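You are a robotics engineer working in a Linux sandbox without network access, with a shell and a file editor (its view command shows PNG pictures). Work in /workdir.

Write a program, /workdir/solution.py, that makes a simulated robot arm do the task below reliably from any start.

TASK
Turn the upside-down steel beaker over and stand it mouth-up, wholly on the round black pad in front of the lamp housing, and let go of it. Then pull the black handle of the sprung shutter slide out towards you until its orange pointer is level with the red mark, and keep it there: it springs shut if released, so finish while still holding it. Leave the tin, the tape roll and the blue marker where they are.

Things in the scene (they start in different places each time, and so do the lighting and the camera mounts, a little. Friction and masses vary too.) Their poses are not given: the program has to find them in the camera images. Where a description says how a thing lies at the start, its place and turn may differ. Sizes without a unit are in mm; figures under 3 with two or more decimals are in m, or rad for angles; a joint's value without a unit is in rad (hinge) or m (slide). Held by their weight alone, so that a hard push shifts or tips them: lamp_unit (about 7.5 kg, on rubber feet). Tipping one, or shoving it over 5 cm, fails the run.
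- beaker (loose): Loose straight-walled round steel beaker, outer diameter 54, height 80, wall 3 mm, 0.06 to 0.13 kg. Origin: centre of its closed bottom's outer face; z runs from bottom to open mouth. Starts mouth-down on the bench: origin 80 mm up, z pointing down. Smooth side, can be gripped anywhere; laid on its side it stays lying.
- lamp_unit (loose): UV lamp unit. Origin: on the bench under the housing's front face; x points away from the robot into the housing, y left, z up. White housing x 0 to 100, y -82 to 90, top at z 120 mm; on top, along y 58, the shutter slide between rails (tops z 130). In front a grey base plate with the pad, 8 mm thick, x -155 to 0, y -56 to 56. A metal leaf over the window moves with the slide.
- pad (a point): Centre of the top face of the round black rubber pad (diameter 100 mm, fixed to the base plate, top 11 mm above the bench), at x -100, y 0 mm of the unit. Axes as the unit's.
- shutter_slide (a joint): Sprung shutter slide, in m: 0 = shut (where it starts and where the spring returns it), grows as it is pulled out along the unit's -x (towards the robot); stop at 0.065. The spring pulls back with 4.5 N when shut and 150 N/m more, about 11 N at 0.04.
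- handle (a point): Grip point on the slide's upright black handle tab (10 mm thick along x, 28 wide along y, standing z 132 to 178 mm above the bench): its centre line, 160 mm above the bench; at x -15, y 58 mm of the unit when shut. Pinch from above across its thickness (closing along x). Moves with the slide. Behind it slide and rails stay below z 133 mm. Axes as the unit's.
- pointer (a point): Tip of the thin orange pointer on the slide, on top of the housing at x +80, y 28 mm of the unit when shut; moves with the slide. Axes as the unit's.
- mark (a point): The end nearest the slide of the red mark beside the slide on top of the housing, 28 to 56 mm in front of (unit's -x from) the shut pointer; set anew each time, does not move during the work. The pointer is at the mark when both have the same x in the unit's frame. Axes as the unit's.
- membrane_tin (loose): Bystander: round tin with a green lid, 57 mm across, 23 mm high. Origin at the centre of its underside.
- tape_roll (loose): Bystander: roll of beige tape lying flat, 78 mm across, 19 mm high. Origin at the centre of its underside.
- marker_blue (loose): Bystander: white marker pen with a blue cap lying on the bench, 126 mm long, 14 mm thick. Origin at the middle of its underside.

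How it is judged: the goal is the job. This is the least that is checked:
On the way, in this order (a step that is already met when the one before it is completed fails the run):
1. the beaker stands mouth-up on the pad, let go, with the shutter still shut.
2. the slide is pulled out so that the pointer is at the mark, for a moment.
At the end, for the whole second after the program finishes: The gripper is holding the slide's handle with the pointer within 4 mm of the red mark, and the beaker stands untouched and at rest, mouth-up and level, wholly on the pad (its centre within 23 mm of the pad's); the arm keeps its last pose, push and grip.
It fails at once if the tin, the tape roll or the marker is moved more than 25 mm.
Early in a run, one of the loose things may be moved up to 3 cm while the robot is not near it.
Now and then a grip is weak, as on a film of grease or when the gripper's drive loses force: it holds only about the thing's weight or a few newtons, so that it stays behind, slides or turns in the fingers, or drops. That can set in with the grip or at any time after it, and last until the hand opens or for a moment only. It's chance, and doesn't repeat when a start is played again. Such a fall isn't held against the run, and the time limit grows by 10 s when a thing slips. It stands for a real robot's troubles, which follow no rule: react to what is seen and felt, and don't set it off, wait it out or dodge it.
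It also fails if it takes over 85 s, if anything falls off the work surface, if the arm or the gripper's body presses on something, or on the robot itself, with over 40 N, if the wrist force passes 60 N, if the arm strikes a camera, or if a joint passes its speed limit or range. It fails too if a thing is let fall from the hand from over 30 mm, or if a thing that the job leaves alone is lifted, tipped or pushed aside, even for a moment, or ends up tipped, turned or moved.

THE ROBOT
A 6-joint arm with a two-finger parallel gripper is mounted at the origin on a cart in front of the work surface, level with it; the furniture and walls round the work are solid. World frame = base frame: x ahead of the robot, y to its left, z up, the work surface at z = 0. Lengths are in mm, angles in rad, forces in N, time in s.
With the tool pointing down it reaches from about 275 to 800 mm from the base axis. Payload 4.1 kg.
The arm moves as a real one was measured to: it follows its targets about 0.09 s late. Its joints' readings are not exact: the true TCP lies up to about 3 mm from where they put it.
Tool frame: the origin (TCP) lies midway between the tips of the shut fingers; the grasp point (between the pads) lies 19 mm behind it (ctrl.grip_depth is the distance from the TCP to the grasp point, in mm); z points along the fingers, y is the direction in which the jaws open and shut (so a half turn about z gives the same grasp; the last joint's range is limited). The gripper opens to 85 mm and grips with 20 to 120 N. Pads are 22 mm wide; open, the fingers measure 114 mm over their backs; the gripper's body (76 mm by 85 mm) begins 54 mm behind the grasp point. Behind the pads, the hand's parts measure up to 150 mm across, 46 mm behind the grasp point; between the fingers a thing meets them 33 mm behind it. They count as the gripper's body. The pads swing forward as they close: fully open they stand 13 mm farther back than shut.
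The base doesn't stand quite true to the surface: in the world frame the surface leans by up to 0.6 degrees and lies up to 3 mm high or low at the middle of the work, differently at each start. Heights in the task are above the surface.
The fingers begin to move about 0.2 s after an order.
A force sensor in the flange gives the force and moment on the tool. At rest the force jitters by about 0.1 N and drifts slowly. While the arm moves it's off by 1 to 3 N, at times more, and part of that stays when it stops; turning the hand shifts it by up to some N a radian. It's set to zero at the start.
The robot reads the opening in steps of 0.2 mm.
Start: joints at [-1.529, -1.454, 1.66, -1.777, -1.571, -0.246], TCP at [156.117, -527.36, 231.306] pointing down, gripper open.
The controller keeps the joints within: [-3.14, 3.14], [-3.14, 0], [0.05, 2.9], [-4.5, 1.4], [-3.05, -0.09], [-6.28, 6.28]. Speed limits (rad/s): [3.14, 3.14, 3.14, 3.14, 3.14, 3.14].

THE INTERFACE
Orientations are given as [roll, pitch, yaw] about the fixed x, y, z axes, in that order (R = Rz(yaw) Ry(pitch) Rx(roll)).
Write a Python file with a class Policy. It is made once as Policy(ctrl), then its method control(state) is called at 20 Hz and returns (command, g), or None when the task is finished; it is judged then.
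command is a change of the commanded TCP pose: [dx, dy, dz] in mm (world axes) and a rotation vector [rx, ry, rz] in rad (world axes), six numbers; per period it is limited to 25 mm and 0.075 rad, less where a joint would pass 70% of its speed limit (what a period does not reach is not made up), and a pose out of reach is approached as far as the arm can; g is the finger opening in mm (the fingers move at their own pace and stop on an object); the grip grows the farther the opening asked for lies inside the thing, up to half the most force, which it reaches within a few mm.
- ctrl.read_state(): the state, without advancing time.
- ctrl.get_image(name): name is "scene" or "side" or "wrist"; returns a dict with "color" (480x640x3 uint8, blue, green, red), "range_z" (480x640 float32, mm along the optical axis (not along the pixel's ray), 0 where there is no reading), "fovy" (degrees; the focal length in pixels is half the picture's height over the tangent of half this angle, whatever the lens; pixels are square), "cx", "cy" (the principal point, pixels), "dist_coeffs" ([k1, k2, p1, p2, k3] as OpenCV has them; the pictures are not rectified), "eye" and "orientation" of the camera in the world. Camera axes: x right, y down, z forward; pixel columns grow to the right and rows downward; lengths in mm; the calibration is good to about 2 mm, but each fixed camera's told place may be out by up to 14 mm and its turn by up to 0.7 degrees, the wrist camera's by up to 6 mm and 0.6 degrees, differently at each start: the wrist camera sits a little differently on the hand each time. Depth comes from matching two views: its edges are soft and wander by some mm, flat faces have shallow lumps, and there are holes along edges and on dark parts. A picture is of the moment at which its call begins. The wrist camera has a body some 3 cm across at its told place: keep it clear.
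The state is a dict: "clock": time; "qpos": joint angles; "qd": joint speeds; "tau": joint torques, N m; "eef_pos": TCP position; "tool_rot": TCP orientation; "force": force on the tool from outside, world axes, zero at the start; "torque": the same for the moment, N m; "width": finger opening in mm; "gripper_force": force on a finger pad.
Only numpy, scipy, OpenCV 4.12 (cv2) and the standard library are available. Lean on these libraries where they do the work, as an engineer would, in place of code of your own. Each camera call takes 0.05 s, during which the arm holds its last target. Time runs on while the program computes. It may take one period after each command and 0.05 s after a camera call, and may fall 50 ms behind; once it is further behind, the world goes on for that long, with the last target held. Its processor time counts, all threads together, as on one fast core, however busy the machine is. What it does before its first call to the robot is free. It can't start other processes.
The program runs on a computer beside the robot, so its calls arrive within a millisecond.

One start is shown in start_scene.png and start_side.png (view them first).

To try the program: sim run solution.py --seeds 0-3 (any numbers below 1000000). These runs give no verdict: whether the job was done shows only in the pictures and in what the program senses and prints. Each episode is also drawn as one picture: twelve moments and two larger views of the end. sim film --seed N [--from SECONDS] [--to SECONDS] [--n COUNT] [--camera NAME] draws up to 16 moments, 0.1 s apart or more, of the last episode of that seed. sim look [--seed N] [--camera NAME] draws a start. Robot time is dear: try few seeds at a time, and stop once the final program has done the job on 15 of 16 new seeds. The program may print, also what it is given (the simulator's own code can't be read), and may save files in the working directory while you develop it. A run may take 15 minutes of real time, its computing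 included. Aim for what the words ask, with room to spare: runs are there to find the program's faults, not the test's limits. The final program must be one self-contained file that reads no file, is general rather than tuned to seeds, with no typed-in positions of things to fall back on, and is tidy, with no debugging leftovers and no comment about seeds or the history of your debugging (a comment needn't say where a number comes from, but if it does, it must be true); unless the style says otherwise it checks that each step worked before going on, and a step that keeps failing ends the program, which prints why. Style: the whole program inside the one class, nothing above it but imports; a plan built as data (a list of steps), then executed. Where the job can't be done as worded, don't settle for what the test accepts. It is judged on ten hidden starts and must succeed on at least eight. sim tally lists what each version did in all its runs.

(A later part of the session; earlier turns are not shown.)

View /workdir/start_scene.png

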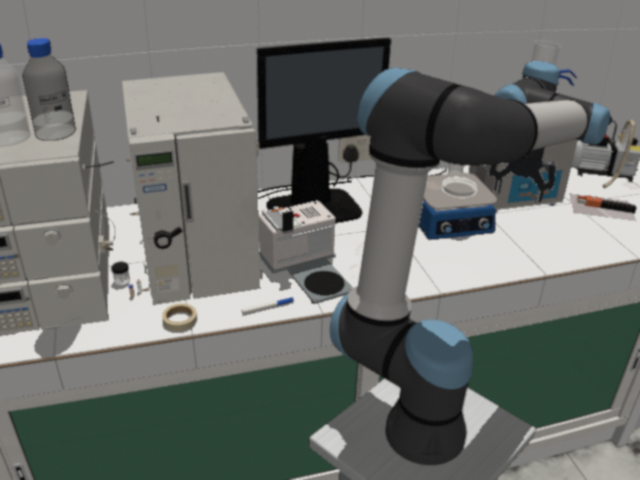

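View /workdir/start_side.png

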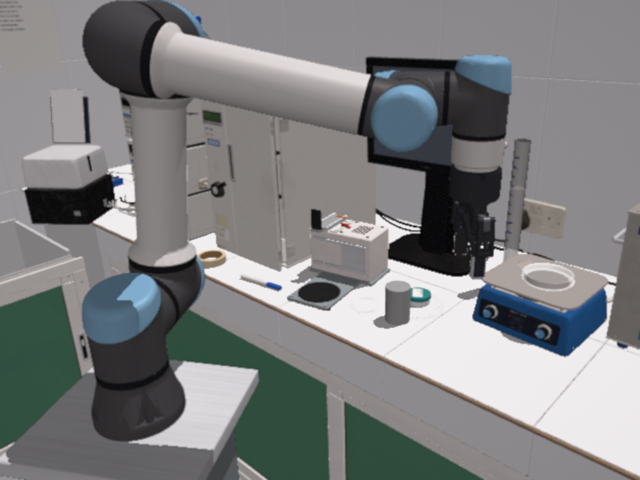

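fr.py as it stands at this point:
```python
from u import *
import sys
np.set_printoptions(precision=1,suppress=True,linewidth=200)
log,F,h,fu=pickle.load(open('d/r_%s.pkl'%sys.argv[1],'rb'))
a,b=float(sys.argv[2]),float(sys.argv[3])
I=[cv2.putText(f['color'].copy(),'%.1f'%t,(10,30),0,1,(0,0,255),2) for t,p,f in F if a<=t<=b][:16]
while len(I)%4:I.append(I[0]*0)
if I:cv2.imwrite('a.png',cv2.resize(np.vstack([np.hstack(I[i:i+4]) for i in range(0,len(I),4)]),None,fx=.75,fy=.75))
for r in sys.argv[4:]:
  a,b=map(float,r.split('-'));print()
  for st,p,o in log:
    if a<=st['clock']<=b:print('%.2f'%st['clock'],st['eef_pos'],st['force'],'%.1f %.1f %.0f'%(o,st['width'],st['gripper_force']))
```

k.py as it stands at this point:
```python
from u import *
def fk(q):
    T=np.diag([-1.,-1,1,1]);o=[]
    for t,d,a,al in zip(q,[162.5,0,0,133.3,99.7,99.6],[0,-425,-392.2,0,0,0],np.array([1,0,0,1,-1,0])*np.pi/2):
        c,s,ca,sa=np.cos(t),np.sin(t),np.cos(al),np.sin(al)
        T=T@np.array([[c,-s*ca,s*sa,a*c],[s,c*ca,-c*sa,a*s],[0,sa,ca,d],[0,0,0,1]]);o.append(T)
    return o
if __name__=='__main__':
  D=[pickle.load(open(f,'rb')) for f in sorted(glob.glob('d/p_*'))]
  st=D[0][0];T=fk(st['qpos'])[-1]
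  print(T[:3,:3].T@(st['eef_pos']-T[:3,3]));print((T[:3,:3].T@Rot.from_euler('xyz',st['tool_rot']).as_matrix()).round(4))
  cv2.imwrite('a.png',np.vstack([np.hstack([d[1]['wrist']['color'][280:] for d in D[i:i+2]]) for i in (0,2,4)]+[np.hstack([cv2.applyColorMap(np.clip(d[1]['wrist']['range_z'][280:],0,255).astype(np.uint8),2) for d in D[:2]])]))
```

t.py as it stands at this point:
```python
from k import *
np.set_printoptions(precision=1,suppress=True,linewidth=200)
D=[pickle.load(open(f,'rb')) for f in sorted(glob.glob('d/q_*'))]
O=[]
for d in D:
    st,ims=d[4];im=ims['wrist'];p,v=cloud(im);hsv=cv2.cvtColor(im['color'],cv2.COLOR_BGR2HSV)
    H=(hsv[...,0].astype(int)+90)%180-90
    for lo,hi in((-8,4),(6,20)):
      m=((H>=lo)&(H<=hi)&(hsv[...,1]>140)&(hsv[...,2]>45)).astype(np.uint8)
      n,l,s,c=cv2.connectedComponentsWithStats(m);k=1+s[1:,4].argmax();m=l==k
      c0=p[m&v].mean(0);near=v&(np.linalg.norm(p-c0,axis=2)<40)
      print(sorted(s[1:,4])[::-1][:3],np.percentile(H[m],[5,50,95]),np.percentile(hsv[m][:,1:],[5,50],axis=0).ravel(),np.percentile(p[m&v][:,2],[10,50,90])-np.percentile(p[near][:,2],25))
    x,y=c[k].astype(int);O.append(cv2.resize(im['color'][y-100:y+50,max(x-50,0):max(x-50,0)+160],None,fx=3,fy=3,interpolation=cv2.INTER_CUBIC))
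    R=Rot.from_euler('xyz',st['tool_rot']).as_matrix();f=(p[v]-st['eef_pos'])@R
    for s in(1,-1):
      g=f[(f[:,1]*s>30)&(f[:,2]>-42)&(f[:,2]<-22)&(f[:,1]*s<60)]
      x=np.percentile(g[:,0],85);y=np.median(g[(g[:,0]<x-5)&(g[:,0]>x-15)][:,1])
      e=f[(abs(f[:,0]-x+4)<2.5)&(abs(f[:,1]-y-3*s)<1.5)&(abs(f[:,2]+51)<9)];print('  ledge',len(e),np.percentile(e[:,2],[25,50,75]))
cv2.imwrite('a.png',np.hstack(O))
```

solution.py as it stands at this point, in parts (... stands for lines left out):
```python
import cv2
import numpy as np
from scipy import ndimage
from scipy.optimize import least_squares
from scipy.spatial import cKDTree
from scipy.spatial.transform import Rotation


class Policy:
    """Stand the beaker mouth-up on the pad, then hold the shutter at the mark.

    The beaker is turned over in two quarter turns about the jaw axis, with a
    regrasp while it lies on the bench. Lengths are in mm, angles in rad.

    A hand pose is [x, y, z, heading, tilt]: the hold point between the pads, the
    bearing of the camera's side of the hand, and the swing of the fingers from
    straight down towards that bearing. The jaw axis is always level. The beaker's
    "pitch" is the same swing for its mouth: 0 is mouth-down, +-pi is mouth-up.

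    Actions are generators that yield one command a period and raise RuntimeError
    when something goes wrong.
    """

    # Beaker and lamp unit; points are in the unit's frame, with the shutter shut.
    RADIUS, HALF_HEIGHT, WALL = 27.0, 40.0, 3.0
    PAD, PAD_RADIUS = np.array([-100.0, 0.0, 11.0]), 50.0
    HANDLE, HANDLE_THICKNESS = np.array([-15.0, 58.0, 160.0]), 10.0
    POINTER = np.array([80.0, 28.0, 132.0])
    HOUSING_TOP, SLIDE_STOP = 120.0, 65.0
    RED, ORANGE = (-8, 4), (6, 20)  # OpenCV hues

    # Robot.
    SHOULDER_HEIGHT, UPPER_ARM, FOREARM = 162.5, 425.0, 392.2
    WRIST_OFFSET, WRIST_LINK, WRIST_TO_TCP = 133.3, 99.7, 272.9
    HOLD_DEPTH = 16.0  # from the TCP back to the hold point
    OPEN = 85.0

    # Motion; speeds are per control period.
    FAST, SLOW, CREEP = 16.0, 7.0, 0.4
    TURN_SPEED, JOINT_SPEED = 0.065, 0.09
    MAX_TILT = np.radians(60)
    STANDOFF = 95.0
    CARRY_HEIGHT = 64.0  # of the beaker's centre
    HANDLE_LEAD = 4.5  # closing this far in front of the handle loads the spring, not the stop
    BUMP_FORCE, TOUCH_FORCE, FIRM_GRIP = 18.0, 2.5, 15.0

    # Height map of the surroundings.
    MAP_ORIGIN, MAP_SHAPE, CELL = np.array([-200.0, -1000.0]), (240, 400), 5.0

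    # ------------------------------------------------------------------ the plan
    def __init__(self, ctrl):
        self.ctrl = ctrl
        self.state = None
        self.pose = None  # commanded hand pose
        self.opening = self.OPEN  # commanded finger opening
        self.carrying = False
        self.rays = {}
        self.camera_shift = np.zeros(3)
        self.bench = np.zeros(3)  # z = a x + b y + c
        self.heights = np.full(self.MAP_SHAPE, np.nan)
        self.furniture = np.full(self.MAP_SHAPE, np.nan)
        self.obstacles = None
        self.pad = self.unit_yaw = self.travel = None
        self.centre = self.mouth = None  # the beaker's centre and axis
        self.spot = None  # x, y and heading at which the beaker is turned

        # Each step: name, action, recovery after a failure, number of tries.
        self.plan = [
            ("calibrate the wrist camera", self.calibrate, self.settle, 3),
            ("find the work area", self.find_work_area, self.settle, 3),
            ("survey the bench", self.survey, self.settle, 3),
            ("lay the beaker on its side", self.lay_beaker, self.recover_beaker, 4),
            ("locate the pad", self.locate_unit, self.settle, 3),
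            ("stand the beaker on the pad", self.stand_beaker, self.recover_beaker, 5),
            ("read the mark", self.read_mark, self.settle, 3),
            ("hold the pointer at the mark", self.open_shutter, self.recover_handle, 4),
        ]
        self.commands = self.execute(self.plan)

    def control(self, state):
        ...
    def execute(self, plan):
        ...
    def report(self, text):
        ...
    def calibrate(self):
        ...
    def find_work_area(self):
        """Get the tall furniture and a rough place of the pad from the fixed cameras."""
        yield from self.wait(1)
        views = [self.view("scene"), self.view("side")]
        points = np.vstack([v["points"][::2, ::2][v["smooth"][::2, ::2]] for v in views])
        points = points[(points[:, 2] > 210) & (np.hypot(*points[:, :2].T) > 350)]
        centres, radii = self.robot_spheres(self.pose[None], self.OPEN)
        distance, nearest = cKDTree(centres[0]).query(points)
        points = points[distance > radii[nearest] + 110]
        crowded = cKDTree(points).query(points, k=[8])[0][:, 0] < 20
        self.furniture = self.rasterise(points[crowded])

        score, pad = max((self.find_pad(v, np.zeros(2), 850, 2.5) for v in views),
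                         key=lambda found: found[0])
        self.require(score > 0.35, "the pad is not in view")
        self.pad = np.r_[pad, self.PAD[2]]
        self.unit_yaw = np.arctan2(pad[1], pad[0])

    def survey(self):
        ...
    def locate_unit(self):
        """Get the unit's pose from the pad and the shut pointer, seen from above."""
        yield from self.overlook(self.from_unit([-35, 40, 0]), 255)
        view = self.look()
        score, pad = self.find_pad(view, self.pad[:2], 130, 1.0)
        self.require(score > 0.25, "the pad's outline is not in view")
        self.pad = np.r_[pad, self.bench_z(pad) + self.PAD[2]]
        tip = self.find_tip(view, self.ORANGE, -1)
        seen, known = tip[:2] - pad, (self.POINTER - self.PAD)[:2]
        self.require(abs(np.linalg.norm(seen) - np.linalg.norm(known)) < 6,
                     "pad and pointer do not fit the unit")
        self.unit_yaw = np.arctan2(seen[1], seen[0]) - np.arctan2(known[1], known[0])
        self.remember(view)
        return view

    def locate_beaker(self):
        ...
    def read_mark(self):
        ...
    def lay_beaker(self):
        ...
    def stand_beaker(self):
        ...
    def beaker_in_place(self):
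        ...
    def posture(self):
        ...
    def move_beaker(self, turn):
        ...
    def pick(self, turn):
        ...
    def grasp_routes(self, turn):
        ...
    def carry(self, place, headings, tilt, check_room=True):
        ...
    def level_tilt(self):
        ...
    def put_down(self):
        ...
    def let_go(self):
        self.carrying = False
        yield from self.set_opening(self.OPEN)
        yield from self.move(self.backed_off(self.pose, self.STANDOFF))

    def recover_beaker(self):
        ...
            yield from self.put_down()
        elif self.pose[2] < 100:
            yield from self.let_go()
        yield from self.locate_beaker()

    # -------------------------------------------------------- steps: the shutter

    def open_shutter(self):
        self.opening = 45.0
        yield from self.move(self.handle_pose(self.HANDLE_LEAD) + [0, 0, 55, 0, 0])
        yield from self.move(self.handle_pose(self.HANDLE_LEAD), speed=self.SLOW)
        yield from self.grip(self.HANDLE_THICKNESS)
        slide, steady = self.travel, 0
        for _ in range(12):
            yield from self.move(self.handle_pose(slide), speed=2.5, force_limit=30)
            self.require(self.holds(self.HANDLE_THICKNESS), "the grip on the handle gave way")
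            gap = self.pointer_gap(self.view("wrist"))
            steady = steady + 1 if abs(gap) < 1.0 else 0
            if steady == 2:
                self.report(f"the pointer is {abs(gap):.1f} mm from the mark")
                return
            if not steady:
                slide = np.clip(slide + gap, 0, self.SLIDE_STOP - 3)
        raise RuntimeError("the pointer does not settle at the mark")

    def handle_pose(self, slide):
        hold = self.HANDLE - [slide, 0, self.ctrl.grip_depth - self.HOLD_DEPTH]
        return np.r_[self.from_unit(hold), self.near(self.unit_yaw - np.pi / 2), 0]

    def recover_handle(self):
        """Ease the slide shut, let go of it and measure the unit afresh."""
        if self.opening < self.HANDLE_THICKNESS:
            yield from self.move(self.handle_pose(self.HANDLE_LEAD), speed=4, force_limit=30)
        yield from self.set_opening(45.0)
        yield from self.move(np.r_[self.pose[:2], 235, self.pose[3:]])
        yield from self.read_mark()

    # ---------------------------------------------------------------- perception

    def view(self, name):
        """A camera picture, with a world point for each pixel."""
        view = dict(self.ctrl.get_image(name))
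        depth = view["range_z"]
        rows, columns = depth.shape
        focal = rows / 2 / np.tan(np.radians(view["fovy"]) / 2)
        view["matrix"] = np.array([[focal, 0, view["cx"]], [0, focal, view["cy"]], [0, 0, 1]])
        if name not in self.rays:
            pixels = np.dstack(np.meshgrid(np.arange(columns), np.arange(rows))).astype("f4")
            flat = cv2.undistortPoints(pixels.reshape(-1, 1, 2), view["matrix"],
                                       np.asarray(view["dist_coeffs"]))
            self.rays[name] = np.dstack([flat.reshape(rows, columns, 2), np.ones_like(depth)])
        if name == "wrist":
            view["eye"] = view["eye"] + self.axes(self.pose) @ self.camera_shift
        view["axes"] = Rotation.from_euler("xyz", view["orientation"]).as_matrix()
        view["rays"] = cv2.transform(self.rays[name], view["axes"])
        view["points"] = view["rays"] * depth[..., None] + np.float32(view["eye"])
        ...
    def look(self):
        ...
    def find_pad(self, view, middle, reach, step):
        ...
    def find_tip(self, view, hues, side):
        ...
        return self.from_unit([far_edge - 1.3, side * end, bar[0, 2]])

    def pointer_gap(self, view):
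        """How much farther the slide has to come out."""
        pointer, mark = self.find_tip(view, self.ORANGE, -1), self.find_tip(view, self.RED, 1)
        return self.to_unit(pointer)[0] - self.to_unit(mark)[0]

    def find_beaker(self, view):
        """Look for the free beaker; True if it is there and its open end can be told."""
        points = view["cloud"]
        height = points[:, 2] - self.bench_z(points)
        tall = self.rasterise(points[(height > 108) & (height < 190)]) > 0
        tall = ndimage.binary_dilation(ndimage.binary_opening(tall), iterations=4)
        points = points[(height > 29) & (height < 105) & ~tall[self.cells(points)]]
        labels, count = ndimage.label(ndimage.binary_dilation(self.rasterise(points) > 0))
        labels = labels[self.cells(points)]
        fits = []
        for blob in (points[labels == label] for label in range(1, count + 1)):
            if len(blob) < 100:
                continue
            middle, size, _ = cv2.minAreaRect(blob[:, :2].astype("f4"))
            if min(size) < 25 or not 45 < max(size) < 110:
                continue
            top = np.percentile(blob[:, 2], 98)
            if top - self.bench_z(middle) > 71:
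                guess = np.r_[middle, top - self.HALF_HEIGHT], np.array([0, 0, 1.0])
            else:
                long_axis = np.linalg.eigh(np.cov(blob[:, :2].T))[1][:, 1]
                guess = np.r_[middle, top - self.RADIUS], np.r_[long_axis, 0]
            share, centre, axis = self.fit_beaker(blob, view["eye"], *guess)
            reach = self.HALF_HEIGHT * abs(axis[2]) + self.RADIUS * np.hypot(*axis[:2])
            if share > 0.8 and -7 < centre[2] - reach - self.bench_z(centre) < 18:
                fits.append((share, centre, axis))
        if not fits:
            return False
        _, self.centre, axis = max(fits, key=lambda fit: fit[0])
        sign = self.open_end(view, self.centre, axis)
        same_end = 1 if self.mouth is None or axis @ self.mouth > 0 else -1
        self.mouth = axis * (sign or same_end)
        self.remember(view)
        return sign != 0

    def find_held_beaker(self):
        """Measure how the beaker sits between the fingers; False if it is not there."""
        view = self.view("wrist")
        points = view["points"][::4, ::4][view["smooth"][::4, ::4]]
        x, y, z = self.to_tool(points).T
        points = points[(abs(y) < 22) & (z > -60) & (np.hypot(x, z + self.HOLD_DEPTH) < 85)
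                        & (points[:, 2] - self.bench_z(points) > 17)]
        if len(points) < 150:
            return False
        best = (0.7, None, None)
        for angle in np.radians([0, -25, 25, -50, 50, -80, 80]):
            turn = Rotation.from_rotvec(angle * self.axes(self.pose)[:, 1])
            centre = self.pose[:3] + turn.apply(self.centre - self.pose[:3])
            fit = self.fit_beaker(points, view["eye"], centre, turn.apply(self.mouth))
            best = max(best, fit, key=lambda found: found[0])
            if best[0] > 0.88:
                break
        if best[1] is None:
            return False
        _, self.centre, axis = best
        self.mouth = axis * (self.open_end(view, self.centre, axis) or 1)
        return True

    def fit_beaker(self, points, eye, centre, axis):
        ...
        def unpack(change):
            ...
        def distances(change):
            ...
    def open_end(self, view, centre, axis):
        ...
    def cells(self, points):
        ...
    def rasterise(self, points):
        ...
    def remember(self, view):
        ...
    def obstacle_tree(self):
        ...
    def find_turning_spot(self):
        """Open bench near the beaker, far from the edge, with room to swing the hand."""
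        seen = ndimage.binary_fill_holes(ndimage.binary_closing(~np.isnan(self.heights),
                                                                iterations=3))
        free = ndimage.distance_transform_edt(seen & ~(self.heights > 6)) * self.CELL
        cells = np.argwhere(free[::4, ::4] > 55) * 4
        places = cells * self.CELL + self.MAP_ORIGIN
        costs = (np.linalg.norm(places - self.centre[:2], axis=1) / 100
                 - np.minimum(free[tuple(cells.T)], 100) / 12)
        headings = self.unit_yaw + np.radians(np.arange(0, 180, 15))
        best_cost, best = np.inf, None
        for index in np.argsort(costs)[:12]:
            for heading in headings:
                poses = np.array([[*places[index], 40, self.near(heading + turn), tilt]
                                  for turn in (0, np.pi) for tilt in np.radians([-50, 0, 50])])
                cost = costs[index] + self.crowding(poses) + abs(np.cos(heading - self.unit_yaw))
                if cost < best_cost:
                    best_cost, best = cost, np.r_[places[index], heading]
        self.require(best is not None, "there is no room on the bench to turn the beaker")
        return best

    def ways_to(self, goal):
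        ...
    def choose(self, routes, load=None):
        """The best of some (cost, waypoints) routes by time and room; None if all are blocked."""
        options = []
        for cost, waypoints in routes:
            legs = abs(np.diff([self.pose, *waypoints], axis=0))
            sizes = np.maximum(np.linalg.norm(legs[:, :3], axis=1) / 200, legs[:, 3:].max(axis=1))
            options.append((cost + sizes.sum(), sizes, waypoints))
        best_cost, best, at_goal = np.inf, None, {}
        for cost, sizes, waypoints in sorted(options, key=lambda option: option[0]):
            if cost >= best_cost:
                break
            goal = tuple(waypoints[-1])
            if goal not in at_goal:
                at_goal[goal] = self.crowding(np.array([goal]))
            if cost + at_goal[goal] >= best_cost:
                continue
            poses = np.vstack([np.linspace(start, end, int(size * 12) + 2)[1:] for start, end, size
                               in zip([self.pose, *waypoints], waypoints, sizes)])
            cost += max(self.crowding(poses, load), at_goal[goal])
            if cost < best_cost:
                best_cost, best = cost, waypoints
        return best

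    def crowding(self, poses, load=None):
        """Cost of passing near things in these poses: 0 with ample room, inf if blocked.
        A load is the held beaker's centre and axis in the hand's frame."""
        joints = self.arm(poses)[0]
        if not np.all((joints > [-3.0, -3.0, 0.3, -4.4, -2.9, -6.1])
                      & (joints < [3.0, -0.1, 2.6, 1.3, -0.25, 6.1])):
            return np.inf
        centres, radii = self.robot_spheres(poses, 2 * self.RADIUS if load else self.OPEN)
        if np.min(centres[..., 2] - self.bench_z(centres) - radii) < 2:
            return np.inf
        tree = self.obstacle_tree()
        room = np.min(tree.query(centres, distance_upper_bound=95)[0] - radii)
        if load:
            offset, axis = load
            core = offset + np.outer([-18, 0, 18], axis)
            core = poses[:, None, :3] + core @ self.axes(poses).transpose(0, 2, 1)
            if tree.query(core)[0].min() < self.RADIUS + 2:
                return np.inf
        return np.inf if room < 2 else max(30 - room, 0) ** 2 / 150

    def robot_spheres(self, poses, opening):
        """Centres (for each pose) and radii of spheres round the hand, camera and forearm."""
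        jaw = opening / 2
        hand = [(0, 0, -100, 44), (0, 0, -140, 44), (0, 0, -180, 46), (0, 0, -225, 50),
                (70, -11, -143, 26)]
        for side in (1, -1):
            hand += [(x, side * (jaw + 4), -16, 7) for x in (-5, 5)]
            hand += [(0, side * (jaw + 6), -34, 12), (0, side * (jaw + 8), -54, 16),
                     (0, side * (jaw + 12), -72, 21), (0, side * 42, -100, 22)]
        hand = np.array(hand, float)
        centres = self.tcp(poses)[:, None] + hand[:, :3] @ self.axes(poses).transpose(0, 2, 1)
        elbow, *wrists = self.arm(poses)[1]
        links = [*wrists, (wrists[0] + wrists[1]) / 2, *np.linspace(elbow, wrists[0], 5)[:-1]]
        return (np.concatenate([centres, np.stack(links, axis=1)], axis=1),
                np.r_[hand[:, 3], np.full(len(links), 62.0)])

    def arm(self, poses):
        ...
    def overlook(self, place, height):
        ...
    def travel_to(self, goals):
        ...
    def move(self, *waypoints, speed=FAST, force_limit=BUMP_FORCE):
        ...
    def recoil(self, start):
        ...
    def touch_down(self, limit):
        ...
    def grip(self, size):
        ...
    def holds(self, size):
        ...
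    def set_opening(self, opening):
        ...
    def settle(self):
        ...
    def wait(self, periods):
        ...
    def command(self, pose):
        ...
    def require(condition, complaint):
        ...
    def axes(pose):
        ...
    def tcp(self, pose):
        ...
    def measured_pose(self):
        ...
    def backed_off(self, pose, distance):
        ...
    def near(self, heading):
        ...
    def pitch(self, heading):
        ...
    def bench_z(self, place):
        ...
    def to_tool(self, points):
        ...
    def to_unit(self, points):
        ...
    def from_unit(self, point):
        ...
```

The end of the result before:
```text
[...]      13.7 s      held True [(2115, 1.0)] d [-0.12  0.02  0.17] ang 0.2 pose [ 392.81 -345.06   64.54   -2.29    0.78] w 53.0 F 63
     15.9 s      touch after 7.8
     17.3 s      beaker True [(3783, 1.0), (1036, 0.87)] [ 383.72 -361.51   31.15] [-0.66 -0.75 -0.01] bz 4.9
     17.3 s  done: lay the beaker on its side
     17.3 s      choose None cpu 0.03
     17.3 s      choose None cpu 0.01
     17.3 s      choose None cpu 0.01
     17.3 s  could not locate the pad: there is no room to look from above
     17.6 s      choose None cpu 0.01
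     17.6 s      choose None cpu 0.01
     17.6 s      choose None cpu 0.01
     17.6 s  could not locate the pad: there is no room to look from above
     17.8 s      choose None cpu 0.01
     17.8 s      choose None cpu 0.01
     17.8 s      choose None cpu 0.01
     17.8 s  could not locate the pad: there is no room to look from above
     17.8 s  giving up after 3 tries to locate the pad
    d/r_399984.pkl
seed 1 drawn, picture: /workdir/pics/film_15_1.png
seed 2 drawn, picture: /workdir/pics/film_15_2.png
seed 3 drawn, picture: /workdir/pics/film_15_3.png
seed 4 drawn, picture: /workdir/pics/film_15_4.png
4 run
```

```bash
cd /workdir; python3 fr.py 420512 0 0 35.6-37.9 | awk 'NR%2'; python3 fr.py 399984 0.12 20; cat > t.py <<'E'
from k import *
exec(open('solution.py').read())
np.set_printoptions(precision=1,suppress=True,linewidth=200)
log,F,h,fu=pickle.load(open('d/r_399984.pkl','rb'))
p=Policy(None);p.heights=h;p.furniture=fu;p.state,p.pose,_=log[-1];p.bench[2]=5
print(p.pose,p.arm(p.pose[None])[0])
c,r=p.robot_spheres(p.pose[None],85);d,i=p.obstacle_tree().query(c[0]);print(np.c_[c[0],r,d-r,p.obstacles.data[i]])
h=np.fmax(p.heights,p.furniture);a=cv2.applyColorMap(np.clip(np.sqrt(np.nan_to_num(h).clip(0))*11+20,0,255).astype('u1'),cv2.COLORMAP_TURBO);a[np.isnan(h)]=0
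cv2.imwrite('b.png',cv2.resize(a[::-1,::-1],None,fx=3,fy=3,interpolation=0))
E
python3 t.py
```

View /workdir/b.png

View /workdir/pics/film_15_4.png

```text

35.69 [ 540.6 -194.7  139.5] [ 0.2 -1.3 -0.6] 0.0 12.9 0
35.79 [ 540.9 -194.9  139.6] [ 4.6 -3.7 -3. ] 0.0 9.4 58
35.89 [ 540.9 -194.9  139.6] [ 4.3 -3.7 -2.9] 0.0 9.4 58
35.99 [ 540.9 -194.9  139.6] [ 4.1 -3.7 -3. ] 0.0 9.4 58
36.09 [ 540.9 -194.9  139.6] [ 4.3 -3.6 -2.7] 0.0 9.4 58
36.19 [ 540.9 -194.9  139.6] [ 4.2 -3.6 -3.1] 0.0 9.4 58
36.29 [ 540.9 -194.9  139.6] [ 4.2 -3.9 -3. ] 0.0 9.4 59
36.39 [ 540.4 -194.7  139.6] [ 4.6 -3.9 -3.1] 0.0 9.4 59
36.49 [ 538.7 -193.7  139.6] [ 4.6 -4.7 -3.2] 0.0 9.4 58
36.59 [ 535.7 -192.   139.5] [ 5.2 -5.  -4.6] 0.0 9.4 58
36.69 [ 531.7 -189.9  139.5] [ 5.3 -4.9 -5.5] 0.0 9.4 58
36.79 [ 527.6 -187.6  139.5] [ 5.9 -6.5 -6.3] 0.0 9.4 58
36.89 [ 523.5 -185.3  139.4] [ 6.8 -6.7 -6.5] 0.0 9.4 58
36.99 [ 519.3 -183.   139.4] [ 7.8 -7.2 -7.9] 0.0 9.4 58
37.09 [ 515.2 -180.7  139.4] [ 8.5 -7.4 -8.6] 0.0 9.4 58
37.19 [ 511.1 -178.4  139.4] [ 8.4 -7.5 -9.8] 0.0 9.4 58
37.29 [ 507.1 -176.3  139.3] [ 8.9 -8.3 -9.8] 0.0 9.4 58
37.39 [ 503.9 -174.5  139.3] [  9.3  -8.9 -10.6] 0.0 9.4 58
37.49 [ 502.2 -173.6  139.4] [  9.7  -8.9 -10.5] 0.0 9.4 58
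37.59 [ 501.7 -173.3  139.4] [  9.8  -9.1 -10.7] 0.0 9.4 58
37.69 [ 501.7 -173.2  139.4] [  9.7  -8.9 -10.7] 0.0 9.4 58
37.79 [ 501.7 -173.3  139.4] [  9.7  -8.9 -10.4] 0.0 9.4 58
[ 436.9 -294.5   99.2   -2.3    0.8] [[-0.5 -1.2  1.9 -2.1 -2.3  1.9]]
[[ 476.  -249.9  158.7   44.    69.9  550.  -330.   125.9]
 [ 494.6 -228.6  187.    44.    53.9  590.  -250.   183. ]
 [ 513.2 -207.3  215.3   46.    47.6  590.  -250.   183. ]
 [ 534.1 -183.4  247.1   50.    41.   580.  -105.   251.7]
 [ 471.6 -271.6  238.5   26.   105.6  590.  -255.   183.4]
 [ 404.3 -261.3   95.7    7.    78.5  420.  -245.    13.2]
 [ 399.6 -266.6  102.7    7.    87.3  420.  -245.    13.2]
 [ 408.8 -253.   111.9   12.    87.1  425.  -240.    15. ]
 [ 416.6 -241.1  126.1   16.    95.4  425.  -240.    15. ]
 [ 421.9 -228.9  138.8   21.   103.   445.  -225.    17.1]
 [ 444.4 -222.2  158.7   22.   119.5  455.  -220.    17.6]
 [ 474.3 -322.5   95.7    7.    52.1  515.  -360.    74.9]
 [ 469.6 -327.8  102.7    7.    55.2  515.  -360.    74.9]
 [ 481.8 -316.9  111.9   12.    49.   525.  -360.   110.5]
 [ 492.6 -307.6  126.1   16.    41.4  540.  -340.   124.5]
 [ 504.  -300.6  138.8   21.    34.2  545.  -335.   125.2]
 [ 507.6 -277.5  158.7   22.    52.8  555.  -325.   125.6]
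 [ 406.2 -226.7  301.3   62.   140.9  545.   -80.   319.7]
 [ 471.1 -110.4  301.3   62.    20.   545.   -80.   319.7]
 [ 556.4 -157.9  281.    62.    -4.2  585.  -110.   266.3]
 [ 438.7 -168.6  301.3   62.    77.6  545.   -80.   319.7]
 [ 144.3  -80.6  554.    62.   369.8  555.   -65.   421.4]
 [ 209.8 -117.1  490.9   62.   292.6  545.   -65.   387.7]
 [ 275.2 -153.7  427.7   62.   224.8  545.   -65.   387.7]
 [ 340.7 -190.2  364.5   62.   170.2  545.   -80.   359.7]]
```

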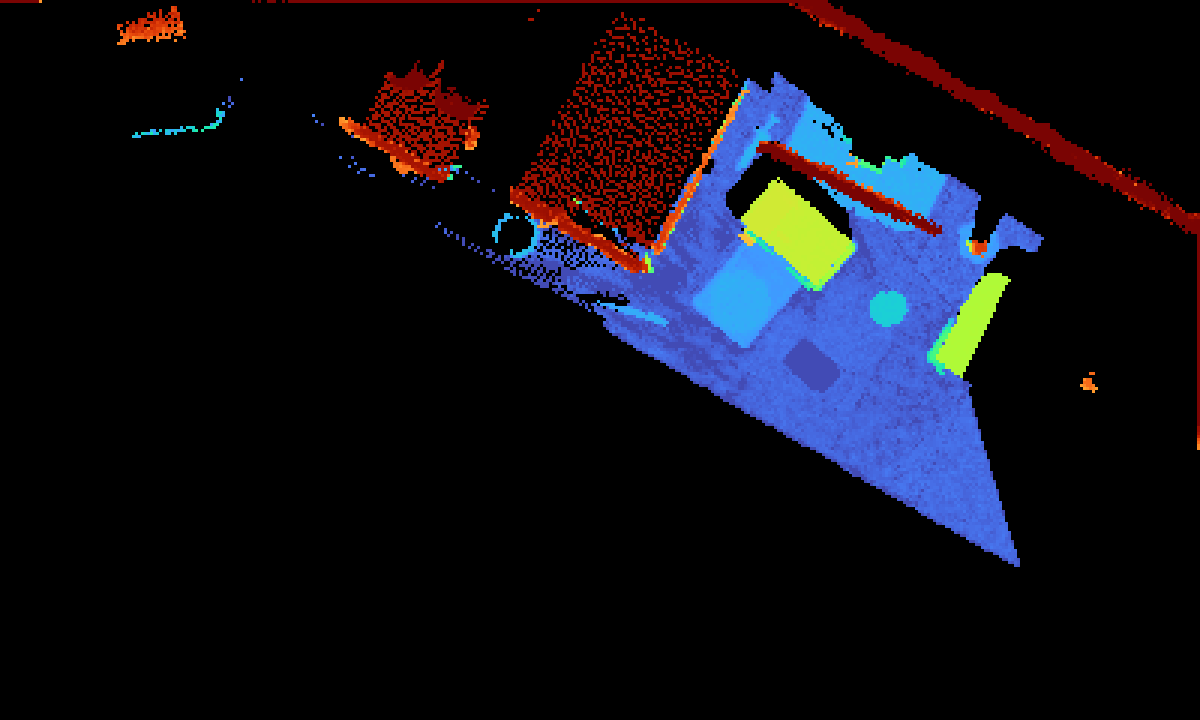

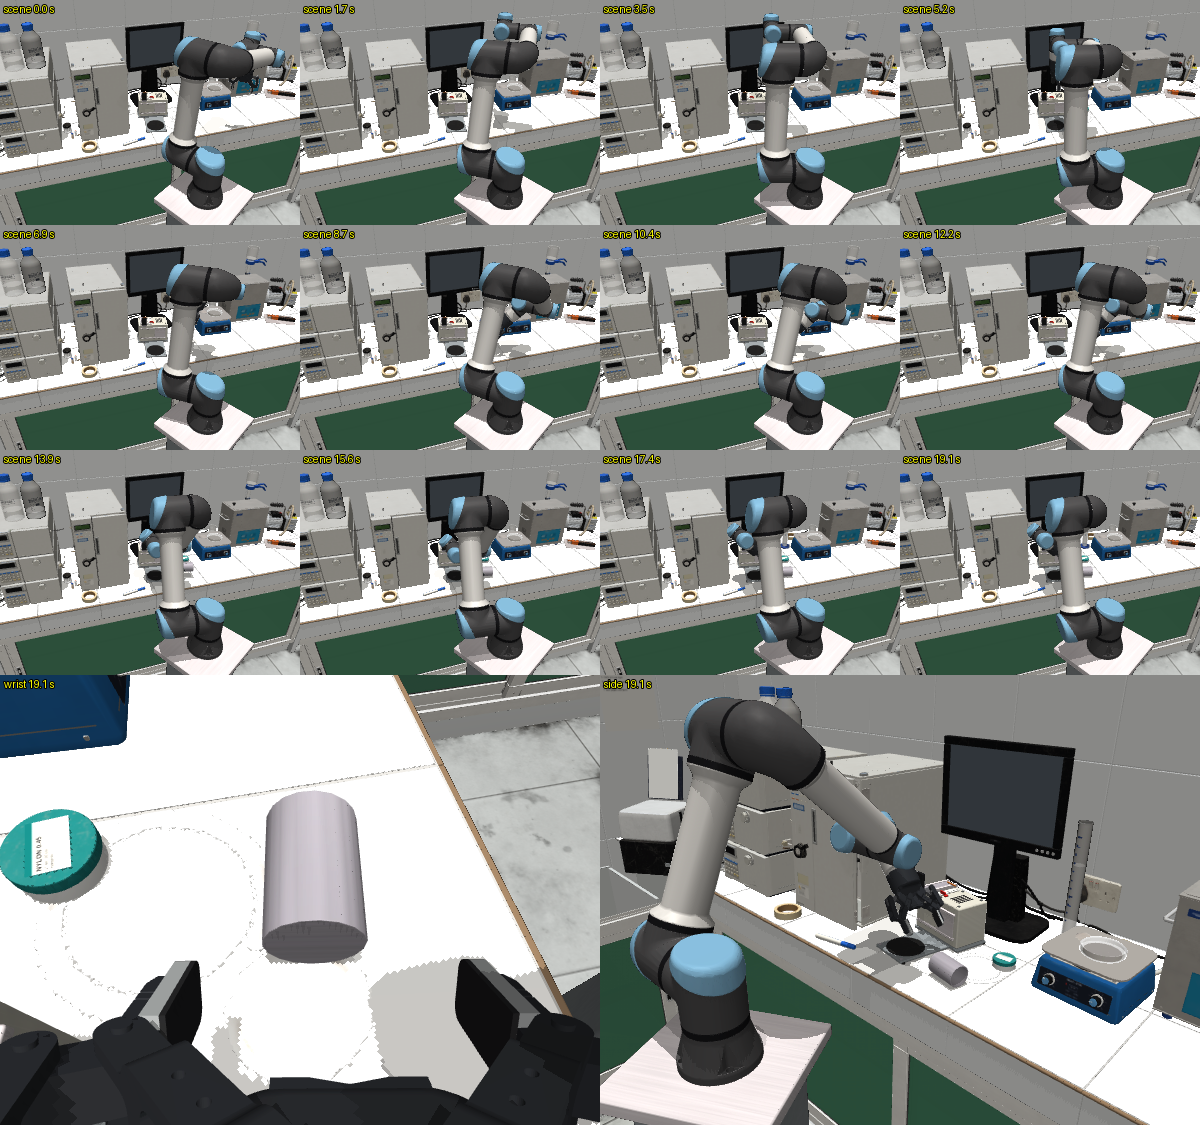

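```bash
cd /workdir; python3 - <<'E'
s=open('solution.py').read()
def rep(a,b):
    global s
    assert s.count(a)==1,a
    s=s.replace(a,b)
def between(a,b,t):
    global s
    i=s.index(a);j=s.index(b,i);s=s[:i]+t+s[j:]
rep('''> 0.25
        best''','''> 0.25
        score *= np.linalg.norm(grid - middle, axis=-1) < reach
        best''')
rep("np.zeros(2), 850, 2.5","np.zeros(2), 720, 2.5")
rep("self.pad[:2], 130, 1.0","self.pad[:2], 140, 1.0")
rep('''            if len(blob) < 100:
                continue
''','''            if len(blob) < 100 or self.cut_off(view, blob):
                continue
''')
rep('''    def find_held_beaker(self):''','''    def cut_off(self, view, points):
        """Whether any of the points lies at the edge of a wrist picture."""
        local = (points - view["eye"]) @ view["axes"]
        slopes, rays = local[:, :2] / local[:, 2:], self.rays["wrist"]
        return np.any((slopes < 0.94 * rays[0, 0, :2]) | (slopes > 0.94 * rays[-1, -1, :2]))

    def find_held_beaker(self):''')
between("        for index in np.argsort(costs)[:12]","        self.require(best is not None, \"there is no room on",'''        costs = costs[:, None] + abs(np.cos(headings - self.unit_yaw))
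        for index in zip(*np.unravel_index(np.argsort(costs, axis=None)[:400], costs.shape)):
            if costs[index] >= best_cost:
                break
            place, heading = places[index[0]], headings[index[1]]
            poses = [np.r_[place, 40, self.near(heading + turn), tilt]
                     for turn in (0, np.pi) for tilt in np.radians([-47, 0, 47])]
            poses += [self.backed_off(pose, self.STANDOFF + 25) for pose in poses]
            cost = costs[index] + self.crowding(np.array(poses))
            if cost < best_cost:
                best_cost, best = cost, np.r_[place, heading]
''')
rep('''        yield from self.move(self.backed_off(self.pose, self.STANDOFF))
''','''        back, up = self.backed_off(self.pose, self.STANDOFF), self.pose + [0, 0, 80, 0, 0]
        route = self.choose([(0, [back]), (1, [(back + up) / 2]), (2, [up])])
        yield from self.move(*(route or [up]))
''')
rep('''                at_goal[goal] = self.crowding(np.array([goal]))
''','''                retreat = self.backed_off(waypoints[-1], self.STANDOFF if load else 0)
                at_goal[goal] = max(self.crowding(np.array([goal])),
                                    min(self.crowding(retreat[None]), 5))
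''')
rep("self.crowding(poses, load), at_goal","self.crowding(poses, load, leaving=True), at_goal")
rep("int(size * 12) + 2)[1:] for","int(size * 12) + 2) for")
between("    def crowding(","    def robot_spheres",'''    def crowding(self, poses, load=None, leaving=False):
        """Cost of passing near things in these poses: 0 with ample room, inf if blocked.
        A load is the held beaker's centre and axis in the hand's frame. When leaving the
        first pose, parts that are already too near something only have to get no nearer."""
        joints = self.arm(poses)[0]
        if not np.all((joints > [-3.0, -3.0, 0.3, -4.4, -2.9, -6.1])
                      & (joints < [3.0, -0.1, 2.6, 1.3, -0.25, 6.1])):
            return np.inf
        centres, radii = self.robot_spheres(poses, 2 * self.RADIUS if load else self.OPEN)
        tree = self.obstacle_tree()
        room = tree.query(centres, distance_upper_bound=105)[0] - radii
        gaps = [room, centres[..., 2] - self.bench_z(centres) - radii]
        if load:
            offset, axis = load
            core = offset + np.outer([-18, 0, 18], axis)
            core = poses[:, None, :3] + core @ self.axes(poses).transpose(0, 2, 1)
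            gaps.append(tree.query(core)[0] - self.RADIUS)
        gaps = np.hstack(gaps)
        if np.any(gaps < (np.minimum(gaps[0] - 2, 2) if leaving else 2)):
            return np.inf
        return max(35 - room.min(), 0) ** 2 / 200

''')
rep("62.0)])","68.0)])")
rep("HANDLE_LEAD = 4.5","HANDLE_LEAD = 2.0")
between("    def open_shutter(","    # ---------------------------------------------------------------- perception",'''    def open_shutter(self):
        """Grip the handle, pull it out and trim the pointer onto the mark by sight."""
        self.opening = self.HANDLE_OPENING
        hold = self.HANDLE - [0, 0, self.ctrl.grip_depth - self.HOLD_DEPTH]
        pose = np.r_[self.from_unit(hold), self.near(self.unit_yaw - np.pi / 2), 0]
        yield from self.move(self.backed_off(pose, 55))
        yield from self.move(pose, speed=self.SLOW)
        yield from self.move(self.pulled(self.find_handle() + self.HANDLE_LEAD))
        self.shut_pose, free_force = self.pose, np.array(self.state["force"])
        yield from self.grip(self.HANDLE_THICKNESS)
        for _ in range(2):
            yield from self.pull((self.travel - self.HANDLE_LEAD) / 2, free_force)
        steady = 0
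        for _ in range(10):
            gap = self.pointer_gap(self.view("wrist"))
            self.require(abs(gap) < 8, "the slide did not follow the hand")
            steady = steady + 1 if abs(gap) < 0.7 else 0
            if steady == 2:
                self.report(f"the pointer is {abs(gap):.1f} mm from the mark")
                return
            yield from self.pull(gap, free_force)
        raise RuntimeError("the pointer does not settle at the mark")

    def pull(self, distance, free_force):
        """Draw the slide out, giving way to any force across its rails."""
        along = self.axes(self.pose)[:, 1]
        force = self.state["force"] - free_force
        give = (force - (force @ along) * along) * self.COMPLIANCE
        yield from self.move(self.pulled(distance) + np.r_[give, 0, 0], speed=3, force_limit=30)
        self.require(self.holds(self.HANDLE_THICKNESS), "the grip on the handle gave way")

    def pulled(self, distance):
        """The present pose, shifted along the jaw axis: at the handle, that is outwards."""
        return self.pose + np.r_[distance * self.axes(self.pose)[:, 1], 0, 0]

    def recover_handle(self):
        """Ease the slide shut, let go of it and measure the unit afresh."""
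        if self.opening < self.HANDLE_THICKNESS:
            yield from self.move(self.shut_pose, speed=4, force_limit=30)
        yield from self.set_opening(self.HANDLE_OPENING)
        yield from self.move(np.r_[self.pose[:2], 235, self.pose[3:]])
        yield from self.read_mark()

''')
rep("    OPEN = 85.0","    OPEN, HANDLE_OPENING = 85.0, 45.0")
rep("HOUSING_TOP, SLIDE_STOP = 120.0, 65.0","HOUSING_TOP = 120.0")
rep("2.5, 15.0\n","2.5, 15.0\n    COMPLIANCE = 0.04  # mm/N\n")
rep('''beaker is turned

''','''beaker is turned
        self.shut_pose = None  # where the hand took hold of the handle

''')
rep('''    def find_beaker(self, view):''','''    def find_handle(self):
        """How far the handle stands from midway between the open fingers."""
        view = self.view("wrist")
        x, y, z = self.to_tool(view["points"][view["smooth"]]).T
        tab = (abs(y) < self.HANDLE_OPENING / 2 - 4) & (abs(x - 10) < 14) & (abs(z + 22) < 18)
        self.require(tab.sum() > 200, "the handle is not between the fingers")
        return np.percentile(y[tab], [5, 95]).mean()

    def find_beaker(self, view):''')
open('solution.py','w').write(s)
E
cat >> hooks.py <<'E'
    def find_handle(s):
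        r=Base.find_handle(s);s.dbg(f'handle {r:.2f}');return r
    def move(s,*w,**k):
        if s.pad is not None:
            P=np.vstack([np.linspace(a,b,8) for a,b in zip([s.pose,*w],w)]);c,r=s.robot_spheres(P,s.state['width']);d=(s.obstacle_tree().query(c,distance_upper_bound=100)[0]-r).min(0)
            if d.min()<15 and s.travel is None:s.dbg(f'TIGHT {d.min():.0f} sphere {d.argmin()}')
        yield from Base.move(s,*w,**k)
E
cat > dev.sh <<'E'
cat solution.py hooks.py $2 > dev.py; sim run dev.py --seeds $1 > last.log; cat last.log >> all.log
grep -vE 'done: (cal|find|surv|loc|read)|choose \(|  printed|held True \[\([0-9]+, (1.0|0.99)\)\].* ang [01]\.|beaker True \[\([0-9]+, (1.0|0.99)\)\]|pad 0.[6-9]' last.log | cut -c1-180
E
sh dev.sh 4-9
```

```text
seed 4: ran (43.06 s, 0.36 s of it while the program computed)
  peaks (forces smoothed over 0.04 s; joint_speed as a share of its limit): {'wrist_N': 13.27, 'joint_speed': 0.48}
      6.1 s      spot [ 340.   -400.      0.85] cpu 0.06
     16.4 s      touch after 7.0
     17.7 s  done: lay the beaker on its side
     19.3 s      spot [ 340.   -400.      0.85] cpu 0.01
     31.3 s      touch after 5.7
     32.6 s  done: stand the beaker on the pad
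     35.4 s      gap 52.77 yaw -0.725 F [-0.04  2.46 -0.02] w 85.0 0
     37.2 s      handle -0.57
     40.8 s      gap 2.62 yaw -0.725 F [10.42 -4.9  -2.11] w 9.4 58
     41.2 s      gap 0.11 yaw -0.725 F [10.29 -5.6  -2.3 ] w 9.4 59
     41.6 s      gap 0.04 yaw -0.725 F [10.08 -5.23 -2.1 ] w 9.4 59
     41.6 s  the pointer is 0.0 mm from the mark
     41.6 s  done: hold the pointer at the mark
    d/r_399984.pkl
seed 5: ran (42.68 s, 0.33 s of it while the program computed)
  peaks (forces smoothed over 0.04 s; joint_speed as a share of its limit): {'wrist_N': 12.98, 'joint_speed': 0.5}
      0.1 s      pad 0.43 [700.  85.]
      5.7 s      spot [ 300.   -460.      1.23] cpu 0.05
     16.6 s      touch after 6.8
     17.9 s  done: lay the beaker on its side
     19.9 s      spot [ 300.   -460.      1.23] cpu 0.02
     31.6 s      touch after 5.4
     32.9 s  done: stand the beaker on the pad
     35.1 s      gap 48.82 yaw -0.604 F [ 2.25 -0.57  0.14] w 85.0 0
     36.9 s      handle -0.52
     40.5 s      gap 2.40 yaw -0.604 F [ 10.29 -10.52  -2.1 ] w 9.4 59
     40.9 s      gap -0.00 yaw -0.604 F [ 10.63 -10.02  -1.13] w 9.4 59
     41.3 s      gap 0.04 yaw -0.604 F [11.3  -9.15 -0.19] w 9.4 59
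     41.3 s  the pointer is 0.0 mm from the mark
     41.3 s  done: hold the pointer at the mark
    d/r_405292.pkl
seed 6: ran (50.22 s, 0.22 s of it while the program computed)
  peaks (forces smoothed over 0.04 s; joint_speed as a share of its limit): {'wrist_N': 10.03, 'joint_speed': 0.48}
      3.3 s      beaker False [] [ 293.58 -365.28   44.81] [ 0.01  0.   -1.  ] bz 4.5
      4.5 s      beaker False [] [ 293.58 -365.28   44.81] [ 0.01  0.   -1.  ] bz 3.3
      6.9 s      spot [ 300. -460.    1.] cpu 0.03
     11.1 s  could not lay the beaker on its side: no firm grip (53 mm, 3 N)
     12.5 s      touch after 4.1
     15.2 s      spot [ 300. -460.    1.] cpu 0.03
     25.0 s      touch after 3.4
     26.3 s  done: lay the beaker on its side
     28.4 s      spot [ 300. -460.    1.] cpu 0.00
     40.3 s      touch after 6.5
     41.7 s  done: stand the beaker on the pad
     43.2 s      gap 32.92 yaw -0.569 F [ 1.48 -1.92  0.85] w 85.0 0
     44.9 s      handle -0.13
     48.1 s      gap 2.17 yaw -0.569 F [10.36 -6.43  0.58] w 9.4 59
     48.5 s      gap 0.06 yaw -0.569 F [10.23 -6.47  0.45] w 9.4 59
     48.9 s      gap 0.02 yaw -0.569 F [10.04 -6.46  0.58] w 9.4 59
     48.9 s  the pointer is 0.0 mm from the mark
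     48.9 s  done: hold the pointer at the mark
    d/r_389719.pkl
seed 7: ran (43.64 s, 0.24 s of it while the program computed)
  peaks (forces smoothed over 0.04 s; joint_speed as a share of its limit): {'wrist_N': 13.22, 'joint_speed': 0.5}
      3.2 s      beaker False [] [ 377.12 -426.41   40.61] [ 0.01  0.01 -1.  ] bz -0.5
      4.4 s      beaker False [] [ 377.12 -426.41   40.61] [ 0.01  0.01 -1.  ] bz -1.9
      6.8 s      spot [ 320.  -440.     0.9] cpu 0.04
     16.7 s      touch after 6.2
     18.1 s  done: lay the beaker on its side
     19.7 s      spot [ 320.  -440.     0.9] cpu 0.01
     32.0 s      touch after 5.2
     33.3 s  done: stand the beaker on the pad
     36.0 s      gap 51.18 yaw -0.670 F [-0.58 -1.79 -0.56] w 85.0 0
     37.8 s      handle -0.91
     41.4 s      gap 2.19 yaw -0.670 F [  8.26 -12.09  -3.09] w 9.4 59
     41.8 s      gap 0.11 yaw -0.670 F [  9.04 -11.37  -2.75] w 9.4 59
     42.2 s      gap 0.04 yaw -0.670 F [  9.18 -11.49  -1.85] w 9.4 59
     42.2 s  the pointer is 0.0 mm from the mark
     42.2 s  done: hold the pointer at the mark
    d/r_436594.pkl
seed 8: ran (41.24 s, 0.29 s of it while the program computed)
  peaks (forces smoothed over 0.04 s; joint_speed as a share of its limit): {'wrist_N': 9.97, 'joint_speed': 0.55}
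      5.7 s      spot [ 340.   -400.      1.15] cpu 0.07
     16.1 s      touch after 7.4
     17.4 s  done: lay the beaker on its side
     19.0 s      spot [ 340.   -400.      1.15] cpu 0.01
     30.8 s      touch after 6.4
     32.2 s  done: stand the beaker on the pad
     34.3 s      gap 31.78 yaw -0.420 F [-1.69  2.9  -0.14] w 85.0 0
     36.1 s      handle -1.03
     39.1 s      gap 1.95 yaw -0.420 F [ 6.28 -2.03 -1.36] w 9.4 58
     39.5 s      gap 0.09 yaw -0.420 F [ 6.68 -1.83 -1.01] w 9.4 59
     39.9 s      gap 0.02 yaw -0.420 F [ 6.94 -1.7  -0.72] w 9.4 59
     39.9 s  the pointer is 0.0 mm from the mark
     39.9 s  done: hold the pointer at the mark
    d/r_423154.pkl
seed 9: ran (43.93 s, 0.33 s of it while the program computed)
  peaks (forces smoothed over 0.04 s; joint_speed as a share of its limit): {'wrist_N': 12.2, 'joint_speed': 0.44}
      6.1 s      spot [ 380.   -340.      1.39] cpu 0.06
     15.9 s      touch after 6.1
     17.2 s  done: lay the beaker on its side
     19.6 s      spot [ 380.   -340.      1.39] cpu 0.01
     32.6 s      touch after 8.4
     34.0 s  done: stand the beaker on the pad
     36.5 s      gap 45.33 yaw -0.442 F [-1.28 -1.45 -0.47] w 85.0 0
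     38.3 s      handle -1.40
     41.8 s      gap 2.53 yaw -0.442 F [ 9.78 -4.29 -2.78] w 9.2 59
     42.2 s      gap 0.11 yaw -0.442 F [ 9.7  -5.32 -2.22] w 9.2 59
     42.6 s      gap 0.06 yaw -0.442 F [ 9.89 -5.64 -1.25] w 9.2 59
     42.6 s  the pointer is 0.1 mm from the mark
     42.6 s  done: hold the pointer at the mark
    d/r_418298.pkl
seed 4 drawn, picture: /workdir/pics/film_21_4.png
seed 5 drawn, picture: /workdir/pics/film_21_5.png
seed 6 drawn, picture: /workdir/pics/film_21_6.png
seed 7 drawn, picture: /workdir/pics/film_21_7.png
seed 8 drawn, picture: /workdir/pics/film_21_8.png
seed 9 drawn, picture: /workdir/pics/film_21_9.png
6 run
```

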